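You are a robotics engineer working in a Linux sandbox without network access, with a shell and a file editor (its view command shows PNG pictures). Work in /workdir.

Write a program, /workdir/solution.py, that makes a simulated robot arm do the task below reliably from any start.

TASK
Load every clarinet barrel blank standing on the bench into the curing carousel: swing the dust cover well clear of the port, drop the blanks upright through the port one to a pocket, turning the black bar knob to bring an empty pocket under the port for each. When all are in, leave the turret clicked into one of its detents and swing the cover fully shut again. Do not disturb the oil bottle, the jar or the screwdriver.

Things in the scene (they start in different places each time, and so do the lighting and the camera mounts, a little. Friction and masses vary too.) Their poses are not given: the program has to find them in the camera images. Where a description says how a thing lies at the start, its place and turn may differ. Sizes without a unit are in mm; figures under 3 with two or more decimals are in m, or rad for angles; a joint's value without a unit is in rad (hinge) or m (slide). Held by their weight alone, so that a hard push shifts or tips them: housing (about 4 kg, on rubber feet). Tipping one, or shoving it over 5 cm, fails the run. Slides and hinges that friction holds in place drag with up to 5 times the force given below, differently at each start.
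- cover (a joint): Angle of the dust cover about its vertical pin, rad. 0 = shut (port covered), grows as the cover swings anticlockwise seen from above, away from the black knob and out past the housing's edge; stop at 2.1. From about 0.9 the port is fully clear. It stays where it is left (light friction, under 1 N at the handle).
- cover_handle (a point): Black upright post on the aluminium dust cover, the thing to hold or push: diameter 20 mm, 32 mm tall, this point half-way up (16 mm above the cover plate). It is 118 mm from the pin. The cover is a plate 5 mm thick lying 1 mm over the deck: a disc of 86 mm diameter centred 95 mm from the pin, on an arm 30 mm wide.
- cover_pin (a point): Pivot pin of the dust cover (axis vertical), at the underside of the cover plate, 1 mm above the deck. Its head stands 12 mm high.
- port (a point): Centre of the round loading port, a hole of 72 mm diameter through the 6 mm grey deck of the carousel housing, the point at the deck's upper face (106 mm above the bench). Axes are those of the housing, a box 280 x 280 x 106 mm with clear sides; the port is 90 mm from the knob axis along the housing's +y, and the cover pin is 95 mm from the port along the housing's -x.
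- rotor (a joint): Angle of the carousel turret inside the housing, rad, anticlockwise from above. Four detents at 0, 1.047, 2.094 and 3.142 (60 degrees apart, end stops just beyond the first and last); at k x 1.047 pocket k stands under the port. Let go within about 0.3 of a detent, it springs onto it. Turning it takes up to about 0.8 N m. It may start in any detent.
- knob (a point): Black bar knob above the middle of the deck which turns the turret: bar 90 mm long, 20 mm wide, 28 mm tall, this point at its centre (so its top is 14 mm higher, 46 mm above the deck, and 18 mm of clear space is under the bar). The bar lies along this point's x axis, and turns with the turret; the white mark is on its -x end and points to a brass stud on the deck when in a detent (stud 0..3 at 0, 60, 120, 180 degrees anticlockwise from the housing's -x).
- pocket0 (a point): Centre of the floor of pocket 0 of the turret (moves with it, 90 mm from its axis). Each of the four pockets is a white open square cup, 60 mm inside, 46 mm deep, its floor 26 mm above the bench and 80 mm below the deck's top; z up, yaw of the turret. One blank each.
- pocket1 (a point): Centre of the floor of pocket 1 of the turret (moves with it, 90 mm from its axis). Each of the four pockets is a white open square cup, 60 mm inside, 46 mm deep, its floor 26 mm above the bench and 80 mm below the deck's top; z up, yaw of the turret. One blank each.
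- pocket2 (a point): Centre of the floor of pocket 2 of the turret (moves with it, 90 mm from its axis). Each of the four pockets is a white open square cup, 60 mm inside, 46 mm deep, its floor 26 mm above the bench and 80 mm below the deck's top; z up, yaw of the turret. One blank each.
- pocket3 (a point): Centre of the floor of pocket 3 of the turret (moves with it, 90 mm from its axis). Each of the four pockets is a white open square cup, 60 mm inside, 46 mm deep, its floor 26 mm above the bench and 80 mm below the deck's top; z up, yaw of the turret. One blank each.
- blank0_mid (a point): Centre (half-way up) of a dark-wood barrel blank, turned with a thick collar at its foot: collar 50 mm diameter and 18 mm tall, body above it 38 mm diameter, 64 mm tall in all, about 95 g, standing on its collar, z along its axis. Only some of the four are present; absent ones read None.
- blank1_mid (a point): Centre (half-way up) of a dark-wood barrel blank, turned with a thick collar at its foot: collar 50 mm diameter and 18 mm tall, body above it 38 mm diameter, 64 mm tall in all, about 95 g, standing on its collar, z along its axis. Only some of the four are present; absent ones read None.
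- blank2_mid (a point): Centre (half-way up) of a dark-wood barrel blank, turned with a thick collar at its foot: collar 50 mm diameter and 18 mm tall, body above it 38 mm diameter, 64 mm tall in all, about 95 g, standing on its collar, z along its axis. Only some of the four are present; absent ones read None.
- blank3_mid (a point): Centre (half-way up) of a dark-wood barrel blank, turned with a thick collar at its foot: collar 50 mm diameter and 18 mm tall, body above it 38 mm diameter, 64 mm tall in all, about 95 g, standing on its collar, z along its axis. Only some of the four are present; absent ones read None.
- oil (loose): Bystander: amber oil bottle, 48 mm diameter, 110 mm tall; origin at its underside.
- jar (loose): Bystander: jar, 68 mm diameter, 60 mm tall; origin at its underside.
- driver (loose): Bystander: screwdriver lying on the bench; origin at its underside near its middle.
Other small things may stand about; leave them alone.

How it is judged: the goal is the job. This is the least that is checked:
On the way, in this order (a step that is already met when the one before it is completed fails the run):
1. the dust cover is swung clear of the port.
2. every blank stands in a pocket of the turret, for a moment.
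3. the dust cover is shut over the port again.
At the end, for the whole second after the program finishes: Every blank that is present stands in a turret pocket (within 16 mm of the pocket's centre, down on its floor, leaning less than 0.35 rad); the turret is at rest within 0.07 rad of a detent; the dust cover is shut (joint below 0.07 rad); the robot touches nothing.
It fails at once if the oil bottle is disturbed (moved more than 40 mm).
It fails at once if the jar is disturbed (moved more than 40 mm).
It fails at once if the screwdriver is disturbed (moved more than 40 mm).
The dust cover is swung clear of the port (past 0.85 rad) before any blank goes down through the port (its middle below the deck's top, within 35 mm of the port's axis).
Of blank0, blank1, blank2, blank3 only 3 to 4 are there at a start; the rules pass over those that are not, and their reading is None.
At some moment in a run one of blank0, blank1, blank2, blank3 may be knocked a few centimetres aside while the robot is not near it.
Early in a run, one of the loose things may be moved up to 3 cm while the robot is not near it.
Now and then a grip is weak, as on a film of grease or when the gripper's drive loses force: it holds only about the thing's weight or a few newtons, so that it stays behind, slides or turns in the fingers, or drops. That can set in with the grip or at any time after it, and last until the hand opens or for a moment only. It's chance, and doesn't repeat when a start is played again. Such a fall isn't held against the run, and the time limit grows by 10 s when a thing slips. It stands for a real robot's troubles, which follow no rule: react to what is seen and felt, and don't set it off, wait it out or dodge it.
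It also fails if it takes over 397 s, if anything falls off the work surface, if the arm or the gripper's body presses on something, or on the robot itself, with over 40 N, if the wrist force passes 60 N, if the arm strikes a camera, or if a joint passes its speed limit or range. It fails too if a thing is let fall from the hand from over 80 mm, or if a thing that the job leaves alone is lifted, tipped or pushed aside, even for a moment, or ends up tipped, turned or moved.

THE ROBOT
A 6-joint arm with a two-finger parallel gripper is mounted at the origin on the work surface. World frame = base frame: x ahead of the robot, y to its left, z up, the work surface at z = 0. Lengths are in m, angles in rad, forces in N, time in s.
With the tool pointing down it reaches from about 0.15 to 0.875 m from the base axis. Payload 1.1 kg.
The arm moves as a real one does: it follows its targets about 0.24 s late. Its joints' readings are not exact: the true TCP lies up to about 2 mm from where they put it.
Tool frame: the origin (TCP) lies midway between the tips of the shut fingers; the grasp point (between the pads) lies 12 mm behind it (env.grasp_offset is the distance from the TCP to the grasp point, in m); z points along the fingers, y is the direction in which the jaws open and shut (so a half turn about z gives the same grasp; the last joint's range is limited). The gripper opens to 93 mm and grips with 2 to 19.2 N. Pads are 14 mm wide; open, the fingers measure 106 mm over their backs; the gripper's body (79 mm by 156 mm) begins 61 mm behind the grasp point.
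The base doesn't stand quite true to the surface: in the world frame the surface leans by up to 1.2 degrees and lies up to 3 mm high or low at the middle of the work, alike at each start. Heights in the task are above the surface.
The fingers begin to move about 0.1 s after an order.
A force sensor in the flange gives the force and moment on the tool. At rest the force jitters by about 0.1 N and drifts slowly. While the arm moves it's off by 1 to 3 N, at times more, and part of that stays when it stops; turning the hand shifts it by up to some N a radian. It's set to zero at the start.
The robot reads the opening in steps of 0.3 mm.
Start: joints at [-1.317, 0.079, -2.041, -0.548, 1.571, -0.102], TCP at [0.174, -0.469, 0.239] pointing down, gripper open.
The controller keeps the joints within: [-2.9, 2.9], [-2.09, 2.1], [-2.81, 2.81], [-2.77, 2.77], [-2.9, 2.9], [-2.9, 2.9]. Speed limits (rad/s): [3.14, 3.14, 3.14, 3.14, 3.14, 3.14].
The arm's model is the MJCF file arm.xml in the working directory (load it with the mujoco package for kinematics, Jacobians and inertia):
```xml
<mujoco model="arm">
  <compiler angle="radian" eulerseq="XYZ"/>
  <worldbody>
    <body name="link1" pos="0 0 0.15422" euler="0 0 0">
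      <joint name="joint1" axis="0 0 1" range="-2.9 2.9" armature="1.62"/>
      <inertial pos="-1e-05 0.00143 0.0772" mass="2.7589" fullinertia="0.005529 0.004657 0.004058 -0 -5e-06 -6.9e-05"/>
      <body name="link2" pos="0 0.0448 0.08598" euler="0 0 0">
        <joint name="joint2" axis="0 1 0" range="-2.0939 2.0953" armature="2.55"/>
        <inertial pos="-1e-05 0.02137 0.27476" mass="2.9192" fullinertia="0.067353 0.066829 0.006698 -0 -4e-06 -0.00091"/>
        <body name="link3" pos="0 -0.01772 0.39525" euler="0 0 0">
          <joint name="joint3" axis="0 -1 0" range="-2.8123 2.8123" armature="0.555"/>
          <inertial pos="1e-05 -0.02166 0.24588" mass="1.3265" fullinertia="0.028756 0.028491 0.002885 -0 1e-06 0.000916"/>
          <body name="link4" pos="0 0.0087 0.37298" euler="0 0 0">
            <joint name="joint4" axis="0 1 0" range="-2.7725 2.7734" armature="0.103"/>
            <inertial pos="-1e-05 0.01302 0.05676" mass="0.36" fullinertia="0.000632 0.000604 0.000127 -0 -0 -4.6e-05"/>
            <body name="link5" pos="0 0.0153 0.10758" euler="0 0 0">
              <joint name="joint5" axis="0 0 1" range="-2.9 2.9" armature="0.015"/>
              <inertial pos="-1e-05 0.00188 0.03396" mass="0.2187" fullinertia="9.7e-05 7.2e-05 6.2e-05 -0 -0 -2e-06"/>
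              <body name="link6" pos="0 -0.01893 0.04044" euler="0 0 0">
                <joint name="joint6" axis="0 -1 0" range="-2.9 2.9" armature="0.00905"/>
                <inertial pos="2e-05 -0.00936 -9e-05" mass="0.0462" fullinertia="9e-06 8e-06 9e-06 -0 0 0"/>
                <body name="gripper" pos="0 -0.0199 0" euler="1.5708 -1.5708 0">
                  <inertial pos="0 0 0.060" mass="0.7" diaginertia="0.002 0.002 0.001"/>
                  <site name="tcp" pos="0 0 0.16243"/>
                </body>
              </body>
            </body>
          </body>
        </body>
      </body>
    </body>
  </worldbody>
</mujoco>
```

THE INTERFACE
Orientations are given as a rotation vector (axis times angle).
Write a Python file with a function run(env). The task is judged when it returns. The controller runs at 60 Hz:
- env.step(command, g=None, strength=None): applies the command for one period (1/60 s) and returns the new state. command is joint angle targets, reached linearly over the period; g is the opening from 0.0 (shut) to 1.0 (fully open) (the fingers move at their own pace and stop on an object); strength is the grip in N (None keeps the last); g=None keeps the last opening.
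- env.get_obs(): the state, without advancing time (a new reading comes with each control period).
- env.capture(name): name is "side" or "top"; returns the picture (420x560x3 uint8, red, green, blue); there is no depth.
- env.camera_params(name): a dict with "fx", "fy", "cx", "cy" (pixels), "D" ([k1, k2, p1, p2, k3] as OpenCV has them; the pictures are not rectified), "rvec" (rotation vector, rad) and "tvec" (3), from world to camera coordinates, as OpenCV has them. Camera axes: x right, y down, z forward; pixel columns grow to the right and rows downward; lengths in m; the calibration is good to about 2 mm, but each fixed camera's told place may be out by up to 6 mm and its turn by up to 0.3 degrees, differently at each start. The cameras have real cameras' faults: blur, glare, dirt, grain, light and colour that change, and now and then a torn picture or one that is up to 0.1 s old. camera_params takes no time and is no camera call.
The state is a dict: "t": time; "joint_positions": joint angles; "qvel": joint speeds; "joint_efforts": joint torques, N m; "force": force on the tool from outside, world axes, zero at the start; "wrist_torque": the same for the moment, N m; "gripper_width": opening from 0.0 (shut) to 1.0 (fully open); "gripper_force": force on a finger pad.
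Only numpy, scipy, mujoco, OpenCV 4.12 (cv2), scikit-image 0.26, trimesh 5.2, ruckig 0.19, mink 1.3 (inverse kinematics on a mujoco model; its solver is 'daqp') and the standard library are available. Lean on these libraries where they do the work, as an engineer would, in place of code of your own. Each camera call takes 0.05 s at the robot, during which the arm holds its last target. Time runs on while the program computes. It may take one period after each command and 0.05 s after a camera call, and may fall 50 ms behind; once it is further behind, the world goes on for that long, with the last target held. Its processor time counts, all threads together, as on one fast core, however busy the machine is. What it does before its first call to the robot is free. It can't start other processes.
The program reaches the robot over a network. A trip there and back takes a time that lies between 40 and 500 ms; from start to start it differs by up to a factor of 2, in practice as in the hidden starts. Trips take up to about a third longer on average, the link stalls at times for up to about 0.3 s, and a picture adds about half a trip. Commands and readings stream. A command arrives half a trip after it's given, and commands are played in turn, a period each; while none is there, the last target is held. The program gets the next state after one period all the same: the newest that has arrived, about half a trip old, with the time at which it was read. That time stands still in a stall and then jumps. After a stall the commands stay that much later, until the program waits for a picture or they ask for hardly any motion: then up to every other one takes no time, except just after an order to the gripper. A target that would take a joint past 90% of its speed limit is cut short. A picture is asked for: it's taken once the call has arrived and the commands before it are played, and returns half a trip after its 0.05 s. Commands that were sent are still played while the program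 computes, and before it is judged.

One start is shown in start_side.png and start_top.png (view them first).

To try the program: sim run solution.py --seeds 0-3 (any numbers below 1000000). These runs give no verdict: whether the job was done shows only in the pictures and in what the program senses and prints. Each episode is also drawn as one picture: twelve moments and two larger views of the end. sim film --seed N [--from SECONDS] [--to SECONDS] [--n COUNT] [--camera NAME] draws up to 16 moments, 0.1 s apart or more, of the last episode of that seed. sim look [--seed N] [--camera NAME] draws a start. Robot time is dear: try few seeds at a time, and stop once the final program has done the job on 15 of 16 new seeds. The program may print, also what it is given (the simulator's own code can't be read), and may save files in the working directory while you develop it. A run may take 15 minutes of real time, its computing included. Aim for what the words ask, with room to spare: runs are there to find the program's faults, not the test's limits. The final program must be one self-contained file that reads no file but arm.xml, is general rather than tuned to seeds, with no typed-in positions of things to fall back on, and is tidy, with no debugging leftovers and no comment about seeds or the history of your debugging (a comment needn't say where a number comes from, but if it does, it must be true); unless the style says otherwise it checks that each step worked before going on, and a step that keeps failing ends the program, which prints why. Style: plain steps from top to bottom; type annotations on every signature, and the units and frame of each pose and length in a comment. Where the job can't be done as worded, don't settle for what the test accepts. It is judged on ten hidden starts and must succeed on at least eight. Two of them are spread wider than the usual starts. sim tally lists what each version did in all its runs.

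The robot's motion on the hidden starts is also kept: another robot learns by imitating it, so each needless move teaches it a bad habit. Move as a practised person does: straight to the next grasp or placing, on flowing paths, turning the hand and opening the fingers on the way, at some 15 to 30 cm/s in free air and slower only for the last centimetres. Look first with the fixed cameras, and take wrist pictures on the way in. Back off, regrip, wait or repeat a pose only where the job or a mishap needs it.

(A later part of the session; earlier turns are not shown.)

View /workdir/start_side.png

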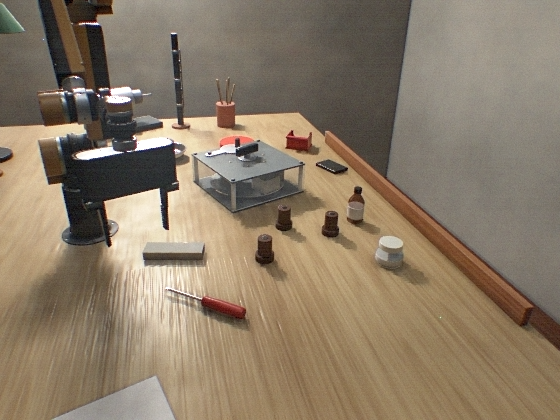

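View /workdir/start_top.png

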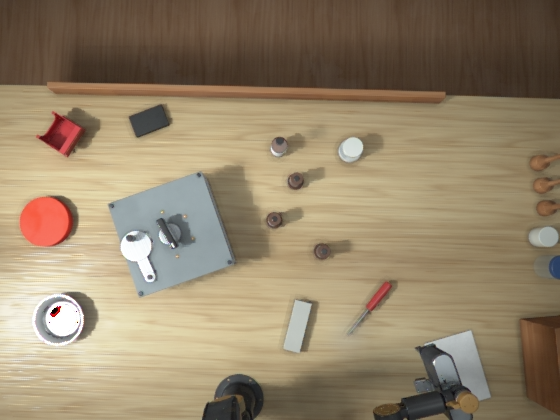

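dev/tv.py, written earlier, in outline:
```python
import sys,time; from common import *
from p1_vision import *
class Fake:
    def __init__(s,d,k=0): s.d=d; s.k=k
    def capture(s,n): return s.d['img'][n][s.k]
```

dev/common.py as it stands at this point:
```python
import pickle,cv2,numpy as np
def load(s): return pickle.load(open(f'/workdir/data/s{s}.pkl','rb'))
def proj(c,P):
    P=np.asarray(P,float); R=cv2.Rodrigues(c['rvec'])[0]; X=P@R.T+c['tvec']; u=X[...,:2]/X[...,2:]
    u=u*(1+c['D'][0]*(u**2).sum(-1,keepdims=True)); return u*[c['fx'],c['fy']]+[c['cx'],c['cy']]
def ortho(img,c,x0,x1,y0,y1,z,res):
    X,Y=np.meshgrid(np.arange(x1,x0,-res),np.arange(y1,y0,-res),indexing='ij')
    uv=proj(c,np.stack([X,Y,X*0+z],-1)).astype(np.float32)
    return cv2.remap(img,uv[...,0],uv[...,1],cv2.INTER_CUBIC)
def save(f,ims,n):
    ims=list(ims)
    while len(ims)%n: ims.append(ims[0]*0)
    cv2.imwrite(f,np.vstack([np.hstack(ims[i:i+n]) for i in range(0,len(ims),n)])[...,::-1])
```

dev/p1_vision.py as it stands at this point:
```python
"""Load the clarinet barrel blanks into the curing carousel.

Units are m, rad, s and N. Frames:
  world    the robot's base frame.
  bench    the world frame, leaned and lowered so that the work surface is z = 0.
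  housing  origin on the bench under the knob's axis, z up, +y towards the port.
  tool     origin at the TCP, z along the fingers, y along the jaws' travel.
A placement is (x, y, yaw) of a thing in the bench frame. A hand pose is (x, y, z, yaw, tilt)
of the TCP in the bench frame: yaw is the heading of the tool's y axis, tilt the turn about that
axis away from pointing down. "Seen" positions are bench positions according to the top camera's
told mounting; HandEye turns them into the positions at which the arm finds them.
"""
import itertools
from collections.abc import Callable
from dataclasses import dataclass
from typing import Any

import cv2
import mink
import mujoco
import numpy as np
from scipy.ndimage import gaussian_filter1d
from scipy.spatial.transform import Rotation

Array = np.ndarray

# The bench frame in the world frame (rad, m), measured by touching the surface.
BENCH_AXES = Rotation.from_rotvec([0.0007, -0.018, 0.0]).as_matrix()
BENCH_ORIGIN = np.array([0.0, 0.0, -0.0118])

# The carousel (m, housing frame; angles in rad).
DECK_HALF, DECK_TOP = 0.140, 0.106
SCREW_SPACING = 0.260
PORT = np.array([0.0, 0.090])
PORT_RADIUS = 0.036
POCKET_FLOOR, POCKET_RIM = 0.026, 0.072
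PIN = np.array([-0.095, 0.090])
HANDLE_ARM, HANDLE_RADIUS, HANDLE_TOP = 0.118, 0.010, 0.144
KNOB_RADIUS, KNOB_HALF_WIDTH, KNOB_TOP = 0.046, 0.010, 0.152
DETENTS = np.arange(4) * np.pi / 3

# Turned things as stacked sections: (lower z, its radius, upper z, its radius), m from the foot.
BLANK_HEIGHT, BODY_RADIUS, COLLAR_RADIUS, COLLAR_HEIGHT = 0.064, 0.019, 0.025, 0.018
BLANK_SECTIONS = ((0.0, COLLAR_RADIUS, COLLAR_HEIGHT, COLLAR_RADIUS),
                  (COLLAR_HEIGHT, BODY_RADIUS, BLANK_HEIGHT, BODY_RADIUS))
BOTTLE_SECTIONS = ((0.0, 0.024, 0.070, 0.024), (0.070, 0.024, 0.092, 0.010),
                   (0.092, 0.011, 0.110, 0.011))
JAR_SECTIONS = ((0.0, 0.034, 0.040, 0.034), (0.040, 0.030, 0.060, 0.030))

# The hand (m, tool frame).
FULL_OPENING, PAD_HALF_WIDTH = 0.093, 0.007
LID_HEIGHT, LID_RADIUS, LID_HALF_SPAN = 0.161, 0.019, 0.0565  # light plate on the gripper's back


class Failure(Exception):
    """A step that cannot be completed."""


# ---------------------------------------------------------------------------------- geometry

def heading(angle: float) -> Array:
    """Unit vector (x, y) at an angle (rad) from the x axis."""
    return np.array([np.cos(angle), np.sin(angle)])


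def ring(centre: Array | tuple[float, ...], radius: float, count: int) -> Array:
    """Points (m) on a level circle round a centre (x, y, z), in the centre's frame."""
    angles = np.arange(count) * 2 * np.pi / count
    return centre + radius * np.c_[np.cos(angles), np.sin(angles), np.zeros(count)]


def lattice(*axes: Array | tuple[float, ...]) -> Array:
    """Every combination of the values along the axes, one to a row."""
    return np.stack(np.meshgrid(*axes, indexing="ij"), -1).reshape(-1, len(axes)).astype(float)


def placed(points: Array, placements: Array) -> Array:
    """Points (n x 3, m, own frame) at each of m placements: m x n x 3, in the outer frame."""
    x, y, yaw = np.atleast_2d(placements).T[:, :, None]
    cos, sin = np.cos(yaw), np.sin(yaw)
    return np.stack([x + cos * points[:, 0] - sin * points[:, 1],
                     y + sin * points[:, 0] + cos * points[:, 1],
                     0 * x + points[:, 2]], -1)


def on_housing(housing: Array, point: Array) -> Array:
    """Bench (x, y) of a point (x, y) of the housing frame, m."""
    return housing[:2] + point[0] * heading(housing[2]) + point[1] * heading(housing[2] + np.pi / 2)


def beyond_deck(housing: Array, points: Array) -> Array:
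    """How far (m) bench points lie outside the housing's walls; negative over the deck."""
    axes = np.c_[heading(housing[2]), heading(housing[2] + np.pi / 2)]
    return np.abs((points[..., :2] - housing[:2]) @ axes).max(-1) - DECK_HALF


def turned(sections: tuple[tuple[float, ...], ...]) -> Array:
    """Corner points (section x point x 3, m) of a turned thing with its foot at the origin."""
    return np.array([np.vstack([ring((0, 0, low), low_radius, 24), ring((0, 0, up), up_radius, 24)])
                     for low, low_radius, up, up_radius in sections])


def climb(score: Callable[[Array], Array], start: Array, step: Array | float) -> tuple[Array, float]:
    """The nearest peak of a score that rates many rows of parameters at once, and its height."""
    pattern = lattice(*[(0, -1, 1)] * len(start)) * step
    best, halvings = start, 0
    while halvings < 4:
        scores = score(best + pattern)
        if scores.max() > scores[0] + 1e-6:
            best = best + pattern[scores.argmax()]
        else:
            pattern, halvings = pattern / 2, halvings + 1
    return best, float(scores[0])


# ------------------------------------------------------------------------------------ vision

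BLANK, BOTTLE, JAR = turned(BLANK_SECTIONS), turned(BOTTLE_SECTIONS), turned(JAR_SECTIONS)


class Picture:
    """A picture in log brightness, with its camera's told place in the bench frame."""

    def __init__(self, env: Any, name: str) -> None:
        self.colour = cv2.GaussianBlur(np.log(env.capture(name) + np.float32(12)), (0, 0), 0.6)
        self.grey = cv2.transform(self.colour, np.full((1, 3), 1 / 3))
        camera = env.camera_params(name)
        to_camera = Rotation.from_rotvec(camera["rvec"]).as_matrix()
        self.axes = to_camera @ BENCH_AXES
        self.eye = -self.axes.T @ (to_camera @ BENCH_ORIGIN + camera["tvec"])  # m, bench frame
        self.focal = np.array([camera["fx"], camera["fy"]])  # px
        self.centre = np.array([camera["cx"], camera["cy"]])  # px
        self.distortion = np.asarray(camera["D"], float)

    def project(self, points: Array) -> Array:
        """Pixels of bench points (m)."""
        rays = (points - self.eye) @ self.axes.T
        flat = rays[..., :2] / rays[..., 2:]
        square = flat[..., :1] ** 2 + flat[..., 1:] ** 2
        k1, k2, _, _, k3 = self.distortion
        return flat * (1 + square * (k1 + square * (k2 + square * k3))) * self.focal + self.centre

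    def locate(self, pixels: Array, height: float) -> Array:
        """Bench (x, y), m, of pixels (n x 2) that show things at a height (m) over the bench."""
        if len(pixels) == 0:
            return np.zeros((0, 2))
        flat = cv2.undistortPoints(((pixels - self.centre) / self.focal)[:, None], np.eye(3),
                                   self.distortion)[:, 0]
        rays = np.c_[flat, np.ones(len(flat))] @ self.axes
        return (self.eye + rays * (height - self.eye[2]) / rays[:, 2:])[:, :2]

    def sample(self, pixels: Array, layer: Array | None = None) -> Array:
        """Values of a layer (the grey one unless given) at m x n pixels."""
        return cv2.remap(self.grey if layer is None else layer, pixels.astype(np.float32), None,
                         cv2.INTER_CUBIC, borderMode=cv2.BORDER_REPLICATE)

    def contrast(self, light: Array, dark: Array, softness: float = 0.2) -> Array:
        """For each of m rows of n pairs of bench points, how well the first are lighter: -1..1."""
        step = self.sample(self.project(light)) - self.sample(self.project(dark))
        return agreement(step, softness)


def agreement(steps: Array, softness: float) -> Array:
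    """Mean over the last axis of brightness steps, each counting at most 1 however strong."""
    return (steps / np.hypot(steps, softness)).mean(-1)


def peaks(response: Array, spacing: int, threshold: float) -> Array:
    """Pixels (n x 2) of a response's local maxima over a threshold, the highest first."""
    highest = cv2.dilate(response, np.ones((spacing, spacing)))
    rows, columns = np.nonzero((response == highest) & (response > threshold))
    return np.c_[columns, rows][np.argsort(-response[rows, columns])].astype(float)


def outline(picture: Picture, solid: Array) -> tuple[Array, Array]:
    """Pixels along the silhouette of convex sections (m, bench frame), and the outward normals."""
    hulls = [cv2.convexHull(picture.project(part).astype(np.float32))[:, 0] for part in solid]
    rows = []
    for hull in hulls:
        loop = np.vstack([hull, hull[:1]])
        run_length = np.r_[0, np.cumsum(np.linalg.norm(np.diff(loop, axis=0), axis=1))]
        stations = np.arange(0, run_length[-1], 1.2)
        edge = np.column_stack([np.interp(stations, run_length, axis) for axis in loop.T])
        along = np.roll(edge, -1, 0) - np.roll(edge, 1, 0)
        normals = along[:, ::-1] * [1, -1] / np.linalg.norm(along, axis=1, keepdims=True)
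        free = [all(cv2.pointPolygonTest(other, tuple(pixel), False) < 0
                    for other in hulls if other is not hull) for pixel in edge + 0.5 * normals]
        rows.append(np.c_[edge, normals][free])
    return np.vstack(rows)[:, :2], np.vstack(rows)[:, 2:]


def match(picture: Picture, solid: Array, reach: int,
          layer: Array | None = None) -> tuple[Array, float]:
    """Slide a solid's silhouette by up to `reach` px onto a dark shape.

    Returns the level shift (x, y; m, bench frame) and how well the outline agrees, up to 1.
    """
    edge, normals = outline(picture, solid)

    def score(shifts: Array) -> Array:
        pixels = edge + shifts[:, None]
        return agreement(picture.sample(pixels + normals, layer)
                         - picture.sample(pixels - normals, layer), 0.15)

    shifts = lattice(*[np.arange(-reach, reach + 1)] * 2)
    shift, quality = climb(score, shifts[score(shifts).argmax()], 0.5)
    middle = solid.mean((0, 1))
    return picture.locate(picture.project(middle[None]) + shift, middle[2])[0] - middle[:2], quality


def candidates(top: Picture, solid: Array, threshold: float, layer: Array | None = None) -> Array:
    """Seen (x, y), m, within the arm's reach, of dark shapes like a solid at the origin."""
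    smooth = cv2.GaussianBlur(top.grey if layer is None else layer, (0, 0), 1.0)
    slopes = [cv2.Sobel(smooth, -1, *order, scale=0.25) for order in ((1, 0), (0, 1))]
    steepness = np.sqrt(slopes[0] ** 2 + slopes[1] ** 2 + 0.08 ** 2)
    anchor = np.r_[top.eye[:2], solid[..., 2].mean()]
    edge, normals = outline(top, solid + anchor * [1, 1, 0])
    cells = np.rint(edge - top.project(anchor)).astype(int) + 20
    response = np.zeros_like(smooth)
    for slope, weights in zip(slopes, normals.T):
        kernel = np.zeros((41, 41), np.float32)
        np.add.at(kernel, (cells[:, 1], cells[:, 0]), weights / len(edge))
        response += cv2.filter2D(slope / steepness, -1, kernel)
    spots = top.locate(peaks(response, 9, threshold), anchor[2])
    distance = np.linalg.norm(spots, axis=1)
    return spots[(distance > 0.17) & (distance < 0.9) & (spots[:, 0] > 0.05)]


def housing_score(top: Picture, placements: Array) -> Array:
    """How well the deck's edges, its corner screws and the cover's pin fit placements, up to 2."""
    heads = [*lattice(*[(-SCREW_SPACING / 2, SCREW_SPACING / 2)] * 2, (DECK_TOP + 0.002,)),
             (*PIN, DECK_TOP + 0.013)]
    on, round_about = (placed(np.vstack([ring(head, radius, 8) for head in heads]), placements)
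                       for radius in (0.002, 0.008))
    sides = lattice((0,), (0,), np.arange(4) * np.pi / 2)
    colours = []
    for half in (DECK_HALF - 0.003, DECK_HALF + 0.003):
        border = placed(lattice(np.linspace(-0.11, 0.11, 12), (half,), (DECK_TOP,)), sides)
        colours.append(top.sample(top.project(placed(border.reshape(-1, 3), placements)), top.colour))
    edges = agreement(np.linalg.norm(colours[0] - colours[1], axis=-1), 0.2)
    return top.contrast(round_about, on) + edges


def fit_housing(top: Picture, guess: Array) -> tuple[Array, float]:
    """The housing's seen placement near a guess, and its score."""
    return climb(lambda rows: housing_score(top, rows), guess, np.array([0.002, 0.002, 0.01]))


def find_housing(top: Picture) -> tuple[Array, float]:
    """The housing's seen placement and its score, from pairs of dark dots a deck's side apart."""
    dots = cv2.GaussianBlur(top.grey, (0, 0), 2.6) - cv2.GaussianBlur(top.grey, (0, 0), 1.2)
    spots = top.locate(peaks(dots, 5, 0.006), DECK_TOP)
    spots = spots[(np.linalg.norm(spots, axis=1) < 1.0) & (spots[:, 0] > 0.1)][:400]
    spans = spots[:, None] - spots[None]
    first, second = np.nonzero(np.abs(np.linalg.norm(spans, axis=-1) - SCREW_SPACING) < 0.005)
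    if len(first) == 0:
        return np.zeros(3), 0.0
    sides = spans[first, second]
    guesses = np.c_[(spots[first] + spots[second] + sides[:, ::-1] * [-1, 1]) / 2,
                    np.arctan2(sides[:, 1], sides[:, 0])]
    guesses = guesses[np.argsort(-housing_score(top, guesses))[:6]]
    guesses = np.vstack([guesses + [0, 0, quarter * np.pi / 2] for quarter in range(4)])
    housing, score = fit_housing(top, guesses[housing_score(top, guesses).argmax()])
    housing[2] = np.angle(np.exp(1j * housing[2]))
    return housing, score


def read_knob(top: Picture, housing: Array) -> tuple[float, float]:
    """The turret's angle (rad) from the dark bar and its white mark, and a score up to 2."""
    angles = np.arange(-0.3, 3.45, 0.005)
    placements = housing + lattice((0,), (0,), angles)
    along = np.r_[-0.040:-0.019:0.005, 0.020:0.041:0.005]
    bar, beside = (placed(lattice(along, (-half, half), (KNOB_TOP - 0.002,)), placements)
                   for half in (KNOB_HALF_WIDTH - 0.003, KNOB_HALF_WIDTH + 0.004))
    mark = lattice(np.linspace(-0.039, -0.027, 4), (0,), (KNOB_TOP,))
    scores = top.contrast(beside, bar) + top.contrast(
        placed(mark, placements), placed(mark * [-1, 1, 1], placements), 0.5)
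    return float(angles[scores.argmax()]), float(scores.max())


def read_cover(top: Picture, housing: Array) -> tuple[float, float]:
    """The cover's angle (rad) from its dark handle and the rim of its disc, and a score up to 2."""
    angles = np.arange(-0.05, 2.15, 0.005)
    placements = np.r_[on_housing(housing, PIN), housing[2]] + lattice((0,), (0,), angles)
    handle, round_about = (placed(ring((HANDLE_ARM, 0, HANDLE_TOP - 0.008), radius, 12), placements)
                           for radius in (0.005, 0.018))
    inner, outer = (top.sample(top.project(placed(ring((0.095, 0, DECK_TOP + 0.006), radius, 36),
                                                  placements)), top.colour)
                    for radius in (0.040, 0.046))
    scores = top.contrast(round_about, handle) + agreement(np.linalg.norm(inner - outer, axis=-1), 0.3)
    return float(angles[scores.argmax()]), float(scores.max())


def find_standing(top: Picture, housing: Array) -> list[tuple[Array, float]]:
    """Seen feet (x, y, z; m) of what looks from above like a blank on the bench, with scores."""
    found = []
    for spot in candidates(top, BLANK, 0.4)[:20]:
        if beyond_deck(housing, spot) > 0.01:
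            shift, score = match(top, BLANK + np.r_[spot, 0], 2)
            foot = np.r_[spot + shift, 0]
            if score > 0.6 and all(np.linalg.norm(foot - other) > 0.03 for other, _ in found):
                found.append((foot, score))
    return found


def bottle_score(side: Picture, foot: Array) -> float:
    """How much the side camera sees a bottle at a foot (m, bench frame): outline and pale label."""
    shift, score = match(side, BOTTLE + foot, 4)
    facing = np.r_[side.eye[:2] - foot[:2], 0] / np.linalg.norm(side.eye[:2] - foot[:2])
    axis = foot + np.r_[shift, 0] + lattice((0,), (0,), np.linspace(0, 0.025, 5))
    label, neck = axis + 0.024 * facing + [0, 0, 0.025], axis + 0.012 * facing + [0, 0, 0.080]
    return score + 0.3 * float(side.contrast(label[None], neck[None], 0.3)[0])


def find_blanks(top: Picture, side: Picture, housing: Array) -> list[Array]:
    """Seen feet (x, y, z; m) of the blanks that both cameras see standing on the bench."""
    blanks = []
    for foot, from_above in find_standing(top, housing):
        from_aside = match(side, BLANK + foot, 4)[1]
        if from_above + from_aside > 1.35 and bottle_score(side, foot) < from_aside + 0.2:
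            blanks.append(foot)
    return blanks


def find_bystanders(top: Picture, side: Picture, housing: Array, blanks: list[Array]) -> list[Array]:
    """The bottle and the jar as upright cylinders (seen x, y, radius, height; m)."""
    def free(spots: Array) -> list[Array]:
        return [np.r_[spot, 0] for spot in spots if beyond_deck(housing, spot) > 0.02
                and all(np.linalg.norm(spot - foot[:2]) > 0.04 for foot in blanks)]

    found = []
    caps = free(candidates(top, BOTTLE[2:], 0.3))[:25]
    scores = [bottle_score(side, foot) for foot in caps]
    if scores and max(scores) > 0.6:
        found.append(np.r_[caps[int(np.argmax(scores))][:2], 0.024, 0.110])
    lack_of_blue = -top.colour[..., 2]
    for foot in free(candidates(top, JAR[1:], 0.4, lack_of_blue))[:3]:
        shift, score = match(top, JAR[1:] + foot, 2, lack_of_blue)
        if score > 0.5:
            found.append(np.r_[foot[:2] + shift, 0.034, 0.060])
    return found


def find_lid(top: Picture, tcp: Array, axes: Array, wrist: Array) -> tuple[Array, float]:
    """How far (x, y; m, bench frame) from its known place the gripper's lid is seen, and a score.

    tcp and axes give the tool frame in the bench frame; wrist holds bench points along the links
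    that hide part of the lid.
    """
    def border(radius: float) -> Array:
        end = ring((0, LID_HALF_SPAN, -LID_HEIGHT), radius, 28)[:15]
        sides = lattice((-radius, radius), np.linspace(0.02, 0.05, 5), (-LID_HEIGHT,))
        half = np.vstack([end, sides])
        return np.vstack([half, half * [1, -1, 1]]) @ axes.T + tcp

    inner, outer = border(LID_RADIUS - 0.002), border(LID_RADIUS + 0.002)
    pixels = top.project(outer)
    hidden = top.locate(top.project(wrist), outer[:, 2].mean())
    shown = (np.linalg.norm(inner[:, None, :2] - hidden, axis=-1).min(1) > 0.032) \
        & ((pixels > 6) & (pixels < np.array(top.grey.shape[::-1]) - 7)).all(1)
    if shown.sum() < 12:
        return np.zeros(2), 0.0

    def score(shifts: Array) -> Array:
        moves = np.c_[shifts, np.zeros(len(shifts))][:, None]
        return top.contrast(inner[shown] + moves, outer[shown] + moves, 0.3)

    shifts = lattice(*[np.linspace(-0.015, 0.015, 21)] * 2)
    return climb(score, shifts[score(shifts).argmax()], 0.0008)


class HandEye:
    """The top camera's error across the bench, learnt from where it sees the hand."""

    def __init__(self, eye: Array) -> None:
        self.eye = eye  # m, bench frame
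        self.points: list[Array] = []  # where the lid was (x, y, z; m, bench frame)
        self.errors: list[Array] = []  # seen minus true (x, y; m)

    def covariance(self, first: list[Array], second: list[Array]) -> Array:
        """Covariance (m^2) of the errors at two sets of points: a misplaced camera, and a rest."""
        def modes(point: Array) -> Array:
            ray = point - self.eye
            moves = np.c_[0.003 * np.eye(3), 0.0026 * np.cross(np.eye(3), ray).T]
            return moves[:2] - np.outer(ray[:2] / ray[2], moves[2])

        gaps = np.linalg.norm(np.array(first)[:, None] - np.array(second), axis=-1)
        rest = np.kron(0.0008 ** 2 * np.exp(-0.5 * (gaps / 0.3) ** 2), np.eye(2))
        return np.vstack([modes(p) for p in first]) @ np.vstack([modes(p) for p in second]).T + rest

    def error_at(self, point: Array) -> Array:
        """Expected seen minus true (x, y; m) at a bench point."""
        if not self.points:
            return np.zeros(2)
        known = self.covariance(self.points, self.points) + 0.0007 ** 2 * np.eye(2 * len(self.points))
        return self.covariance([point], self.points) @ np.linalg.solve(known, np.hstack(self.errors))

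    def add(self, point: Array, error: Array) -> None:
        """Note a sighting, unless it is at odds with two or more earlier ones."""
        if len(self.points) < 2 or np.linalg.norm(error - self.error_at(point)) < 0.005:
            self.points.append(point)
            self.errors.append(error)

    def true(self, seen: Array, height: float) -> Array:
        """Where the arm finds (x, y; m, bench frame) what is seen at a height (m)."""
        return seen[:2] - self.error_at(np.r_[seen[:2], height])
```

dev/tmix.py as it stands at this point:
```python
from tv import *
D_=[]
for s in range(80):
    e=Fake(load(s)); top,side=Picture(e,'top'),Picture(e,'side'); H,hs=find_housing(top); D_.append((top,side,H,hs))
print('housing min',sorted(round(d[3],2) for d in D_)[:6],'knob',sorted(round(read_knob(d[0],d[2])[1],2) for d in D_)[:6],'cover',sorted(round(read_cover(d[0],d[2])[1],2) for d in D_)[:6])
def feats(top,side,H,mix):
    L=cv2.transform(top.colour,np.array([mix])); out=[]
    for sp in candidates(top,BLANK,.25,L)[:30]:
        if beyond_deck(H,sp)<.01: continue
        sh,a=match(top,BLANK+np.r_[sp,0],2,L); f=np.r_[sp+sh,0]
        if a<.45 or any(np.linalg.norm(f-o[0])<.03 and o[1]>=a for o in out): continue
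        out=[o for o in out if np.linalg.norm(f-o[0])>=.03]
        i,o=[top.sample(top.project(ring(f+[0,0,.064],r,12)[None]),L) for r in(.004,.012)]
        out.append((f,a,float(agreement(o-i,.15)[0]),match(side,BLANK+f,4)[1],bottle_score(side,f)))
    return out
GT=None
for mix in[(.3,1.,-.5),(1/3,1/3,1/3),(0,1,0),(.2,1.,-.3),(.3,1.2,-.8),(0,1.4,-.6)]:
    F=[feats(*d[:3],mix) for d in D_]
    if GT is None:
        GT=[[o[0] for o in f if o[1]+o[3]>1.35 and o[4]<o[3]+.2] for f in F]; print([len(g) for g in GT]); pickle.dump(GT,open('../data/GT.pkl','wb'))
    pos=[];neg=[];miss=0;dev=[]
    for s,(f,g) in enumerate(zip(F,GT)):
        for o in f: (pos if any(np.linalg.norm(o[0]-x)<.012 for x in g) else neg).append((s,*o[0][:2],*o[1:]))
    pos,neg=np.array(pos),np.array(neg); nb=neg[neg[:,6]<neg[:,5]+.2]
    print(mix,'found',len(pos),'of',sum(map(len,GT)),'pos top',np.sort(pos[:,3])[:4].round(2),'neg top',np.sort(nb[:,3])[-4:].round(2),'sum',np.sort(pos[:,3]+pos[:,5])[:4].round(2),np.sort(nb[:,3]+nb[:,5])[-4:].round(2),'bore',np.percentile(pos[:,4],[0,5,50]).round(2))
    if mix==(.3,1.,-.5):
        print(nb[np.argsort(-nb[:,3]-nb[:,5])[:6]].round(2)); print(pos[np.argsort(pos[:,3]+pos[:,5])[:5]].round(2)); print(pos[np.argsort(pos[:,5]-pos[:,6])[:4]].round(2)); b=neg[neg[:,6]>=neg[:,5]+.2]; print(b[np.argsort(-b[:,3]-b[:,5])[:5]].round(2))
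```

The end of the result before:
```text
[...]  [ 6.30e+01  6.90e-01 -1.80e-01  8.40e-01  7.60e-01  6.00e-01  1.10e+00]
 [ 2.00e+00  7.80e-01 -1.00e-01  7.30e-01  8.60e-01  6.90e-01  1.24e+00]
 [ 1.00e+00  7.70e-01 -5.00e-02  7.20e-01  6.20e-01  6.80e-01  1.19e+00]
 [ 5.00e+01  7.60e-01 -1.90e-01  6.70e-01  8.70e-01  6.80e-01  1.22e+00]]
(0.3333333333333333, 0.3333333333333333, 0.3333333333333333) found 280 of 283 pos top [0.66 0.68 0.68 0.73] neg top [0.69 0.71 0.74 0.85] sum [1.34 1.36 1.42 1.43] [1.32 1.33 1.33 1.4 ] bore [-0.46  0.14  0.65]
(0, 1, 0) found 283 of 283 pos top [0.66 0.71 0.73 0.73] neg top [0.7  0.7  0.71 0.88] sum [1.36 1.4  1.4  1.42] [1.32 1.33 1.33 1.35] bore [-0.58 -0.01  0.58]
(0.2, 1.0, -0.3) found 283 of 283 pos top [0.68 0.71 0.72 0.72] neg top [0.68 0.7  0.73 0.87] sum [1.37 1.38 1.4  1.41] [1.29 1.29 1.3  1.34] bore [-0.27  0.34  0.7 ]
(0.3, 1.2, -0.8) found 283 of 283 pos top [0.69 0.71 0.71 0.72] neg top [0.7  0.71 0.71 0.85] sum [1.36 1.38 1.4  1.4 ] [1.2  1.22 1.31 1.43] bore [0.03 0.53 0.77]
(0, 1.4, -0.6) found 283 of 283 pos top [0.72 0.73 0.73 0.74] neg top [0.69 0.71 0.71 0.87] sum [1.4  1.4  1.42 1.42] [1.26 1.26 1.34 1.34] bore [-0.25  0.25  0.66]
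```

```bash
cd /workdir/dev; python - <<'E'
s=open('p1_vision.py').read()
s=s.replace('''        self.grey = cv2.transform(self.colour, np.full((1, 3), 1 / 3))
''','''        self.grey = cv2.transform(self.colour, np.full((1, 3), 1 / 3))
        # Brightness plus yellowness: a blank stays darker than the bench even where it glints.
        self.wood = cv2.transform(self.colour, np.array([[0.15, 1.25, -0.6]]))
''')
a=s.index('def find_standing'); b=s.index('def bottle_score')
s=s[:a]+'''def fit_standing(top: Picture, guess: Array, reach: int) -> tuple[Array, float]:
    """The seen foot (x, y, z; m) of an upright blank near a guess; outline and bore score to 1.5."""
    shift, score = match(top, BLANK + guess, reach, top.wood)
    foot = guess + np.r_[shift, 0]
    bore, face = (top.sample(top.project(ring(foot + [0, 0, BLANK_HEIGHT], radius, 12)[None]), top.wood)
                  for radius in (0.004, 0.012))
    return foot, score + 0.5 * float(agreement(face - bore, 0.15)[0])


def find_standing(top: Picture, housing: Array) -> list[tuple[Array, float]]:
    """Seen feet (x, y, z; m) of what looks from above like a blank on the bench, the best first."""
    spots = candidates(top, BLANK, 0.25, top.wood)
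    fits = [fit_standing(top, np.r_[spot, 0], 2)
            for spot in spots[beyond_deck(housing, spots) > 0.01][:16]]
    found: list[tuple[Array, float]] = []
    for foot, score in sorted(fits, key=lambda fit: -fit[1]):
        if score > 0.65 and all(np.linalg.norm(foot - other) > 0.04 for other, _ in found):
            found.append((foot, score))
    return found


'''+s[b:]
s=s.replace("from_above + from_aside > 1.35","from_above + from_aside > 1.55")
s=s.replace('''        if score > 0.5:
            found.append(np.r_[foot[:2] + shift, 0.034, 0.060])''','''        if score > 0.55:
            found.append(np.r_[foot[:2] + shift, 0.034, 0.060])''')
open('p1_vision.py','w').write(s)
E
cat > tv2.py <<'E'
from tv import *
GT=pickle.load(open('../data/GT.pkl','rb')); P=[];N=[];Bo=[]
for s in range(80):
    e=Fake(load(s)); top,side=Picture(e,'top'),Picture(e,'side'); H,hs=find_housing(top); B=find_blanks(top,side,H); O=find_bystanders(top,side,H,B)
    if len(B)!=len(GT[s]): print(s,len(B),len(GT[s]))
    bo=[o for o in O if o[3]>.1]
    if not bo or not(.66<bo[0][0]<.83 and -.35<bo[0][1]<0): print('bottle',s,bo)
    else: Bo.append(round(bottle_score(side,np.r_[bo[0][:2],0]),2))
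    if not any(o[3]<.1 and o[0]>.6 and -.45<o[1]<-.2 for o in O): print('jar',s)
    for f,a in find_standing(top,H):
        r=(round(a,2),round(a+match(side,BLANK+f,4)[1],2),s,*f[:2].round(2).tolist())
        if any(np.allclose(f,b) for b in B): P.append(r)
        elif not bo or np.linalg.norm(f[:2]-bo[0][:2])>.03: N.append(r)
print(sorted(P)[:5],sorted(P,key=lambda r:r[1])[:5],sorted(N)[-6:],sorted(N,key=lambda r:r[1])[-4:],sorted(Bo)[:10],sep='\n')
E
python tv2.py
cat > p2_arm.py <<'E'


# ------------------------------------------------------------------------------------ motion

PERIOD = 1 / 60
CRUISE, NEAR, ACCELERATION = 0.30, 0.10, 0.9  # m/s in free air, m/s close to things, m/s^2
TURN_LENGTH = 0.16  # m of path that one rad of the hand's turn counts as
SETTLE = 0.25  # s the arm lags its targets
X, Y, Z, YAW, TILT, OPENING = range(6)  # columns of a waypoint: a hand pose and the opening (m)


def tool_axes(yaw: float, tilt: float) -> Array:
    """The tool's axes as columns in the bench frame."""
    return Rotation.from_euler("ZXY", [yaw + np.pi / 2, np.pi, tilt]).as_matrix()


def within_wrist_range(spot: Array, yaw: Array | float) -> Array:
    """Whether the last joint can give a yaw (rad) with the hand over a bench spot (x, y; m)."""
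    return np.abs(np.arctan2(spot[1], spot[0]) + 1.5 * np.pi - yaw) < 2.7


def line(start: Array, end: Array) -> Array:
    """Waypoints on a straight line, without the start."""
    return np.linspace(start, end, 41)[1:]


def changed(waypoint: Array, column: int, value: float) -> Array:
    """A copy of a waypoint with one entry replaced."""
    copy = waypoint.copy()
    copy[column] = value
    return copy


class Arm:
    """Streams waypoints to the robot and keeps its newest state."""

    def __init__(self, env: Any) -> None:
        self.env = env
        self.model = mujoco.MjModel.from_xml_path("arm.xml")
        self.data = mujoco.MjData(self.model)
        self.task = mink.FrameTask("tcp", "site", position_cost=1.0, orientation_cost=0.3)
        self.limits = [mink.ConfigurationLimit(self.model)]
        self.state = env.get_obs()
        self.configuration = mink.Configuration(self.model, self.state["joint_positions"])
        self.strength = 10.0  # N
        tcp, axes, _ = self.measure()
        yaw = np.arctan2(axes[1, 1], axes[0, 1]) % (2 * np.pi)
        self.target = np.r_[tcp, yaw, 0.0, FULL_OPENING]  # the waypoint last sent

    @property
    def opening(self) -> float:
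        """The measured gap between the pads, m."""
        return float(self.state["gripper_width"]) * FULL_OPENING

    def measure(self) -> tuple[Array, Array, Array]:
        """The measured TCP (m), tool axes and points along the wrist links, in the bench frame."""
        self.data.qpos[:] = self.state["joint_positions"]
        mujoco.mj_kinematics(self.model, self.data)
        tcp = (self.data.site("tcp").xpos - BENCH_ORIGIN) @ BENCH_AXES
        axes = BENCH_AXES.T @ self.data.site("tcp").xmat.reshape(3, 3)
        link = (self.data.body("link4").xpos - BENCH_ORIGIN) @ BENCH_AXES
        wrist = np.vstack([np.linspace(link, tcp - 0.200 * axes[:, 2], 15),
                           np.linspace(tcp - 0.165 * axes[:, 2], tcp - 0.240 * axes[:, 2], 8)])
        return tcp, axes, wrist

    def solve(self, configuration: mink.Configuration, waypoint: Array, rounds: int) -> float:
        """Move a configuration towards a waypoint; returns the pose error left (m and rad)."""
        self.task.set_target(mink.SE3.from_rotation_and_translation(
            mink.SO3.from_matrix(BENCH_AXES @ tool_axes(waypoint[YAW], waypoint[TILT])),
            BENCH_AXES @ waypoint[:3] + BENCH_ORIGIN))
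        for _ in range(rounds):
            velocity = mink.solve_ik(configuration, [self.task], 1.0, "daqp", 1e-6, limits=self.limits)
            configuration.integrate_inplace(velocity, 1.0)
        return float(np.linalg.norm(self.task.compute_error(configuration)))

    def send(self, waypoint: Array) -> None:
        """Command a waypoint for one period."""
        if self.solve(self.configuration, waypoint, 2) > 0.01:
            raise Failure(f"the arm cannot reach {np.round(waypoint[:3], 3)}")
        self.target = waypoint.copy()
        self.state = self.env.step(self.configuration.q, waypoint[OPENING] / FULL_OPENING, self.strength)

    def hold(self, seconds: float, opening: float | None = None) -> None:
        """Stay in place, with a new opening (m) if one is given."""
        waypoint = self.target if opening is None else changed(self.target, OPENING, opening)
        for _ in range(max(1, round(seconds / PERIOD))):
            self.send(waypoint)

    def follow(self, waypoints: Array, speeds: Array | float,
               stop: Callable[[], bool] | None = None) -> bool:
        """Flow along waypoints within their speeds (m/s); False as soon as `stop` is true."""
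        speeds = np.broadcast_to(speeds, len(waypoints))
        path, speeds = np.vstack([self.target, waypoints]), np.r_[0.0, speeds]
        moves = np.diff(path[:, :OPENING] * [1, 1, 1, TURN_LENGTH, TURN_LENGTH], axis=0)
        lengths = np.linalg.norm(moves, axis=1)
        kept = np.r_[True, lengths > 1e-7]
        if kept.sum() < 3:
            return True
        path, speeds, moves, lengths = path[kept], speeds[kept], moves[kept[1:]], lengths[kept[1:]]
        bends = np.linalg.norm(np.diff(moves[:, :3] / lengths[:, None], axis=0), axis=1)
        radii = (lengths[1:] + lengths[:-1]) / (2 * bends + 1e-9)
        speeds[1:-1] = np.minimum(speeds[1:-1], np.sqrt(1.5 * ACCELERATION * radii) + 0.02)
        speeds[-1] = 0.0
        stations = np.r_[0, np.cumsum(lengths)]
        speeds = np.sqrt(speeds ** 2 + 2 * ACCELERATION * np.abs(stations[:, None] - stations)).min(1)
        times = np.r_[0, np.cumsum(2 * lengths / (speeds[1:] + speeds[:-1]))]
        ticks = np.arange(-3 * PERIOD, times[-1] + 4 * PERIOD, PERIOD)
        stream = np.column_stack([np.interp(ticks, times, column) for column in path.T])
        for waypoint in np.vstack([gaussian_filter1d(stream, 2.5, axis=0, mode="nearest"), path[-1]]):
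            self.send(waypoint)
            if stop is not None and stop():
                return False
        return True
E
cat > p3_job.py <<'E'


# ------------------------------------------------------------------------------------- scene

@dataclass
class Scene:
    """What is known of the bench; positions are as seen (m, bench frame), angles in rad."""

    hand_eye: HandEye
    housing: Array  # placement
    cover: float
    rotor: float
    blanks: list[Array]  # feet (x, y, z) of the blanks still to load
    bystanders: list[Array]  # upright cylinders (x, y, radius, height)
    empty: list[int]  # pockets without a blank

    def spot(self, point: Array, height: float) -> Array:
        """Where the arm finds (x, y; bench frame) a point (x, y) of the housing at a height."""
        return self.hand_eye.true(on_housing(self.housing, point), height)

    def posts(self) -> Array:
        """All that stands up from bench or deck, as cylinders (x, y, radius, top)."""
        handle = on_housing(self.housing, PIN + HANDLE_ARM * heading(self.cover))
        return np.array([[*self.housing[:2], KNOB_RADIUS, KNOB_TOP],
                         [*handle, HANDLE_RADIUS, HANDLE_TOP],
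                         [*on_housing(self.housing, PIN), 0.008, DECK_TOP + 0.013],
                         *([*foot[:2], COLLAR_RADIUS, foot[2] + BLANK_HEIGHT] for foot in self.blanks),
                         *(thing + [0, 0, 0.03, 0] for thing in self.bystanders)])  # may be moved

    def skyline(self, spots: Array, radius: float) -> Array:
        """Height of the tallest thing within a radius of bench spots (x, y)."""
        posts = self.posts()
        near = np.linalg.norm(spots[..., None, :2] - posts[:, :2], axis=-1) < posts[:, 2] + radius
        deck = np.where(beyond_deck(self.housing, spots) < radius, DECK_TOP + 0.006, 0.03)
        return np.maximum((near * posts[:, 3]).max(-1), deck)


def sight_hand(arm: Arm, hand_eye: HandEye, top: Picture) -> None:
    """Refine the top camera's error from a picture just taken with the hand at rest."""
    arm.state = arm.env.get_obs()
    tcp, axes, wrist = arm.measure()
    error, score = find_lid(top, tcp, axes, wrist)
    lid = tcp - LID_HEIGHT * axes[:, 2]
    print(f"  t={arm.state['t']:.1f} lid", lid.round(3), (error * 1000).round(1), round(score, 2), "pred", (hand_eye.error_at(lid) * 1000).round(1), "resid", ((tcp - arm.target[:3]) * 1000).round(1))  # DEV
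    if score > 0.4:
        hand_eye.add(lid, error)


def survey(arm: Arm) -> Scene:
    """Find everything with the two fixed cameras before the arm moves."""
    for _ in range(5):
        top, side = Picture(arm.env, "top"), Picture(arm.env, "side")
        housing, housing_fit = find_housing(top)
        rotor, knob_fit = read_knob(top, housing)
        cover, cover_fit = read_cover(top, housing)
        blanks = find_blanks(top, side, housing)
        if housing_fit > 0.85 and knob_fit > 0.6 and cover_fit > 0.5 and 3 <= len(blanks) <= 4:
            hand_eye = HandEye(top.eye)
            sight_hand(arm, hand_eye, top)
            return Scene(hand_eye, housing, cover, rotor, blanks,
                         find_bystanders(top, side, housing, blanks), list(range(len(DETENTS))))
    raise Failure("the cameras do not show the carousel and three or four blanks")


def look(arm: Arm, scene: Scene) -> Picture:
    """Take a top picture with the hand at rest."""
    top = Picture(arm.env, "top")
    sight_hand(arm, scene.hand_eye, top)
    return top


def track_blanks(top: Picture, scene: Scene) -> None:
    for index, foot in enumerate(scene.blanks):
        now, score = fit_standing(top, foot, 2)
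        if score < 0.75:
            fits = [f for f in find_standing(top, scene.housing) if np.linalg.norm(f[0] - foot) < 0.08
                    and all(np.linalg.norm(f[0] - o) > 0.03 for o in scene.blanks if o is not foot)]
            if fits and fits[0][1] > score:
                now, score = fits[0]
        if np.linalg.norm(now - foot) > 0.002 or score < 0.75: print("  blank moved", foot.round(3), now.round(3), score)
        scene.blanks[index] = now


# ------------------------------------------------------------------------------------- steps

def arch(scene: Scene, start: Array, goal: Array, radius: float, hang: float) -> Array:
    """Waypoints up from a start, over everything and straight down to a goal.

    radius and hang (m) are how far the hand and its load reach round and below the TCP.
    """
    rise, fall = (changed(end, Z, max(end[Z] + 0.015, scene.skyline(end, radius) + hang))
                  for end in (start, goal))
    share = np.linspace(0, 1, 61)[:, None]
    ease = share ** 2 * (3 - 2 * share)
    curve = rise + ease * (fall - rise)
    floor = scene.skyline(curve, radius) + hang
    least = min(0.06, 0.3 * float(np.linalg.norm(goal[:2] - start[:2])))
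    lifts = lattice(*[least + np.arange(0, 0.4, 0.015)] * 2)
    heights = curve[:, Z] + (3 * share * (1 - share) * np.c_[1 - share, share] @ lifts.T).T
    lengths = np.hypot(np.diff(heights), np.linalg.norm(np.diff(curve[:, :2], axis=0), axis=1)).sum(1)
    curve[:, Z] = heights[np.argmin(lengths + 10 * np.clip(floor - heights, 0, None).max(1))]
    return np.vstack([line(start, rise), curve[1:], line(fall, goal)])


def reach(arm: Arm, scene: Scene, goal: Array) -> None:
    """Take the empty hand to a goal, turning it and setting the jaws on the way."""
    path = arch(scene, arm.target, goal, max(goal[OPENING], arm.target[OPENING]) / 2 + 0.015, 0.012)
    arm.follow(path, np.where(np.linalg.norm(path[:, :3] - goal[:3], axis=1) < 0.025, NEAR, CRUISE))
    arm.hold(SETTLE)


def wait_for_jaws(arm: Arm) -> float:
    """Wait until the closing fingers have stopped; returns the opening (m)."""
    for _ in range(120):
        if arm.state["gripper_force"] > 0.5 * arm.strength or arm.opening < 0.004:
            break
        arm.hold(PERIOD)
    return arm.opening


def swing_cover(arm: Arm, scene: Scene, angle: float) -> None:
    pin = scene.spot(PIN, 0.13)
    start = scene.housing[2] + scene.cover
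    end = scene.housing[2] + angle
    handle = pin + HANDLE_ARM * heading(start)
    options = []
    for across in np.pi / 2 + np.pi * np.arange(-1, 3):
        first = np.clip(arm.target[YAW], start + across - 0.4, start + across + 0.4)
        last = np.clip(first, end + across - 0.4, end + across + 0.4)
        if within_wrist_range(handle, first) and within_wrist_range(pin + HANDLE_ARM * heading(end), last):
            options.append((abs(first - arm.target[YAW]) + abs(last - first), first, last))
    _, first, last = min(options)
    reach(arm, scene, np.r_[handle, 0.122, first, 0, 0.046])
    arm.strength = 8.0
    arm.hold(PERIOD, 0.0)
    look(arm, scene)
    print("  handle", wait_for_jaws(arm), arm.state["force"].round(1))
    pin = scene.spot(PIN, 0.13)
    lever = arm.target[:2] - pin
    print("  lever", np.linalg.norm(lever))
    start = np.arctan2(lever[1], lever[0])
    path = line(arm.target, changed(arm.target, YAW, last))
    path[:, :2] = pin + np.linalg.norm(lever) * heading(line(start, end)).T
    arm.follow(path, 0.16)
    arm.hold(SETTLE - 0.1)
    print("  swung", arm.opening)
    arm.hold(0.1, 0.036)
    scene.cover = angle


def turn_knob(arm: Arm, scene: Scene, angle: float) -> None:
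    opening = 0.072
    corner = np.hypot(opening / 2, PAD_HALF_WIDTH)
    touch = np.arcsin(KNOB_HALF_WIDTH / corner) + np.arcsin(PAD_HALF_WIDTH / corner)
    way = np.sign(angle - scene.rotor)
    axis = scene.spot(np.zeros(2), KNOB_TOP)
    bar = scene.housing[2] + np.pi * np.arange(-2, 4)
    first, last = bar + scene.rotor - way * (touch + 0.18), bar + angle - way * touch
    cost = np.abs(first - arm.target[YAW]) + 0.5 * np.abs(last - np.pi - scene.housing[2])
    best = np.argmin(cost + 100 * ~(within_wrist_range(axis, first) & within_wrist_range(axis, last)))
    reach(arm, scene, np.r_[axis, 0.132, first[best], 0, opening])
    path = line(arm.target, changed(arm.target, YAW, last[best]))
    arm.follow(path, np.where(np.abs(path[:, YAW] - last[best]) < 0.12, 0.06, 0.18))
    arm.hold(SETTLE)
    top = look(arm, scene)
    print("  turn", round(scene.rotor, 3), "->", round(angle, 3), arm.state["force"].round(1), arm.state["wrist_torque"].round(2), arm.opening)
    arm.hold(PERIOD, opening + 0.008)
    track_blanks(top, scene)
    scene.rotor = angle


def next_pocket(scene: Scene) -> int:
    def effort(order: tuple[int, ...]) -> float:
        turns = np.abs(np.diff(np.r_[scene.rotor, DETENTS[list(order)]]))
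        return float(turns.sum() + 2 * (turns > 0.045).sum())
    return min(itertools.permutations(scene.empty, len(scene.blanks)), key=effort)[0]


GRIP_HEIGHT = 0.041


def load(arm: Arm, scene: Scene, pocket: int) -> None:
    index = int(np.argmin([np.linalg.norm(f[:2] - scene.housing[:2]) for f in scene.blanks]))
    foot = scene.blanks[index]
    spot = scene.hand_eye.true(foot, 0.04)
    port_yaw = scene.housing[2] + np.pi
    yaws = np.arange(0, 8, 0.05)
    yaws = yaws[within_wrist_range(spot, yaws)]
    posts = np.array([p for p in scene.posts() if np.linalg.norm(p[:2] - foot[:2]) > 0.001])
    fingers = foot[:2] + 0.04 * np.stack([heading(yaws).T, -heading(yaws).T], 1)
    room = np.minimum((np.linalg.norm(fingers[:, :, None] - posts[:, :2], axis=-1) - posts[:, 2]).min(-1),
                      beyond_deck(scene.housing, fingers)).min(1)
    yaw = yaws[np.argmin(np.abs(yaws - arm.target[YAW]) + 1.1 * np.abs(yaws - port_yaw) + 300 * np.clip(0.03 - room, 0, None))]
    reach(arm, scene, np.r_[spot, GRIP_HEIGHT, yaw, 0, 0.076])
    arm.strength = 12.0
    arm.hold(PERIOD, 0.0)
    top = look(arm, scene)
    scene.rotor, fit = read_knob(top, scene.housing)
    print("  knob", round(scene.rotor - DETENTS[pocket], 3), round(fit, 2), "cover", np.round(read_cover(top, scene.housing), 2), "housing", (fit_housing(top, scene.housing)[0] - scene.housing).round(4))
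    print("  blank", wait_for_jaws(arm))
    scene.blanks.pop(index)
    across = tool_axes(yaw, 0)[:2, 0] @ (scene.hand_eye.true(foot, 0.04) - spot)
    off = np.clip(scene.rotor - DETENTS[pocket], -0.04, 0.04)
    yaw = np.clip(yaw, port_yaw - 0.3, port_yaw + 0.3)
    port = scene.spot(PORT[1] * heading(np.pi / 2 + off), POCKET_RIM) - across * tool_axes(yaw, 0)[:2, 0]
    yaw = max(yaw, np.arctan2(port[1], port[0]) + 1.5 * np.pi - 2.7)
    path = arch(scene, arm.target, np.r_[port, POCKET_FLOOR + GRIP_HEIGHT + 0.002, yaw, 0, 0], 0.035, GRIP_HEIGHT + 0.025)
    inside = np.linalg.norm(path[:, :2] - port, axis=1) < 0.001
    speeds = np.where(inside, np.interp(path[:, Z], [0.118, 0.16, 0.19], [0.04, 0.10, CRUISE]), CRUISE)
    base = arm.state["force"].copy()
    ok = arm.follow(path, speeds, lambda: arm.opening < 0.03 or (arm.target[Z] < 0.16 and np.linalg.norm(arm.target[:2] - port) < 0.001 and arm.state["force"][2] - base[2] > 7))
    print("  carried", ok, round(across, 4), arm.opening, arm.measure()[0].round(4), (arm.state["force"] - base).round(1))
    if not ok:
        arm.follow(line(arm.target, changed(arm.target, Z, 0.22)), 0.2)
        arm.hold(1.5); look(arm, scene); Picture(arm.env, "side")
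        raise Failure("carry")
    arm.hold(SETTLE - 0.05)
    arm.hold(0.1, 0.043)
    scene.empty.remove(pocket)


def run(env: Any) -> None:
    arm = Arm(env)
    try:
        scene = survey(arm)
        print(scene.housing.round(3), scene.rotor, scene.cover, len(scene.blanks))
        swing_cover(arm, scene, 1.25)
        while scene.blanks:
            pocket = next_pocket(scene)
            if abs(scene.rotor - DETENTS[pocket]) > 0.045:
                turn_knob(arm, scene, DETENTS[pocket])
            load(arm, scene, pocket)
        swing_cover(arm, scene, -0.01)
        arm.follow(line(arm.target, changed(arm.target, Z, 0.22)), CRUISE)
        arm.hold(SETTLE)
        top = look(arm, scene)
        print(read_cover(top, scene.housing), read_knob(top, scene.housing))
    except Failure as failure:
        print("Stopped:", failure)
E
cat > rec.txt <<'E'


_run = run
class _Rec:
    def __init__(s, env): s.e = env; s.log = []; s.pics = []; s.grasp_offset = env.grasp_offset
    def step(s, q, g=None, strength=None):
        o = s.e.step(q, g, strength); s.log.append((np.array(q), g, o)); return o
    def get_obs(s): return s.e.get_obs()
    def camera_params(s, n): return s.e.camera_params(n)
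    def capture(s, n):
        im = s.e.capture(n); s.pics.append((n, im, s.e.get_obs(), len(s.log))); return im
def run(env):
    import pickle, traceback
    r = _Rec(env)
    try: _run(r)
    except Exception: print(traceback.format_exc())
    cam = {c: env.camera_params(c) for c in ('top', 'side')}
    tag = '%08x' % (abs(hash(tuple(np.round(cam['top']['tvec'], 6)))) % 2**32)
    print('tag', tag); pickle.dump({'log': r.log, 'pics': r.pics, 'cam': cam}, open('/workdir/data/run_%s.pkl' % tag, 'wb'))
E
cat > go.sh <<'E'
#!/bin/bash
# usage: go.sh seeds [extra file appended before the recorder]
cd /workdir; cat dev/p1_vision.py dev/p2_arm.py dev/p3_job.py $2 dev/rec.txt > dev/try.py
sim run dev/try.py --seeds $1 > /tmp/out.txt; cat /tmp/out.txt
python - <<'P'
import re,os
for s,tag in re.findall(r'seed (\d+):.*?tag (\w+)',open('/tmp/out.txt').read(),re.S): os.replace(f'/workdir/data/run_{tag}.pkl',f'/workdir/data/r{s}.pkl')
P
E
chmod +x go.sh
cat > dry.py <<'E'
# kinematic dry run against stored pictures: checks the paths without robot time
import sys,os,time; sys.path.insert(0,'/workdir/dev'); os.chdir('/workdir')
from common import load as load_
exec(open('dev/p1_vision.py').read()+open('dev/p2_arm.py').read()+open('dev/p3_job.py').read())
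print(tool_axes(np.pi,0).round(2),tool_axes(np.pi,.3).round(2))
class E:
    def __init__(s,k): s.d=load_(k); s.o=dict(s.d['obs']); s.Q=[]
    def get_obs(s): return s.o
    def capture(s,n): return s.d['img'][n][0]
    def camera_params(s,n): return s.d['cam'][n]
    def step(s,q,g,st):
        s.Q.append(q.copy()); s.o=dict(s.o,joint_positions=q.copy(),t=len(s.Q)/60,gripper_width=max(g,.038/.093),gripper_force=20.); return s.o
e=E(int(sys.argv[1])); t=time.process_time(); run(e); Q=np.array(e.Q); print(len(Q)/60,(time.process_time()-t)/len(Q),np.abs(np.diff(Q,axis=0)).max(0)*60,Q.min(0),Q.max(0))
E
python dry.py 3 | grep -v lid
```

```text
jar 9
bottle 45 [array([0.71926324, 0.49318943, 0.024     , 0.11      ])]
55 4 3
jar 56
[(0.71, 1.59, 0, 0.55, -0.14), (0.83, 1.66, 54, 0.32, -0.32), (0.86, 1.71, 34, 0.37, -0.3), (0.93, 1.61, 74, 0.67, -0.13), (0.93, 1.9, 41, 0.35, -0.35)]
[(0.71, 1.59, 0, 0.55, -0.14), (0.93, 1.61, 74, 0.67, -0.13), (0.83, 1.66, 54, 0.32, -0.32), (1.21, 1.68, 55, 0.52, -0.11), (0.86, 1.71, 34, 0.37, -0.3)]
[(0.85, 1.22, 65, 0.22, 0.31), (0.88, 0.9, 31, 0.19, 0.3), (0.88, 1.14, 7, 0.19, 0.23), (0.93, 0.99, 22, 0.17, -0.57), (0.98, 1.2, 45, 0.75, -0.15), (1.0, 1.41, 77, 0.25, 0.54)]
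[(0.75, 1.37, 79, 0.29, 0.48), (0.7, 1.38, 16, 0.73, 0.5), (1.0, 1.41, 77, 0.25, 0.54), (0.84, 1.42, 17, 0.23, 0.55)]
[0.74, 0.8, 0.84, 0.87, 0.88, 0.88, 0.88, 0.91, 0.94, 0.96]
[[-0. -1. -0.]
 [-1.  0.  0.]
 [ 0.  0. -1.]] [[-0.   -1.   -0.  ]
 [-0.96  0.   -0.3 ]
 [ 0.3   0.   -0.96]]
[0.472 0.13  0.005] 0.9250000000000009 0.17499999999999988 4
  handle 0.038 [0. 0. 0.]
  lever 0.11799999999999998
  swung 0.038
  turn 0.925 -> 0.0 [0. 0. 0.] [-0.01  0.    0.01] 0.072
  knob 0.925 1.63 cover [0.17 1.66] housing [0. 0. 0.]
  blank 0.038
  carried True 0.0 0.038 [0.469  0.2242 0.069 ] [0. 0. 0.]
  turn 0.925 -> 1.047 [0. 0. 0.] [-0.01  0.    0.01] 0.072
  knob -0.122 1.63 cover [0.17 1.66] housing [0. 0. 0.]
  blank 0.038
  carried True 0.0 0.038 [0.4762 0.2243 0.069 ] [0. 0. 0.]
  turn 0.925 -> 2.094 [0. 0. 0.] [-0.01  0.    0.01] 0.072
  knob -1.169 1.63 cover [0.17 1.66] housing [0. 0. 0.]
  blank 0.038
  carried True 0.0 0.038 [0.4762 0.2243 0.069 ] [0. 0. 0.]
  turn 0.925 -> 3.142 [0. 0. 0.] [-0.01  0.    0.01] 0.072
  knob -2.217 1.63 cover [0.17 1.66] housing [0. 0. 0.]
  blank 0.038
  carried True 0.0 0.038 [0.4762 0.2243 0.069 ] [0. 0. 0.]
  handle 0.038 [0. 0. 0.]
  lever 0.11799999999999998
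  swung 0.038
(0.17499999999999988, 1.6599979400634766) (0.9250000000000009, 1.6271655559539795)
57.28333333333333 0.0002469387617107943 [0.84975542 0.66954962 0.53324274 0.82851913 0.01388532 1.59993461] [-1.32462121 -0.37736318 -2.38694003 -1.13520802  1.56133497 -0.9338904 ] [ 0.59165188  0.81214795 -1.5790534  -0.42550602  1.58842055  1.91386348]
```

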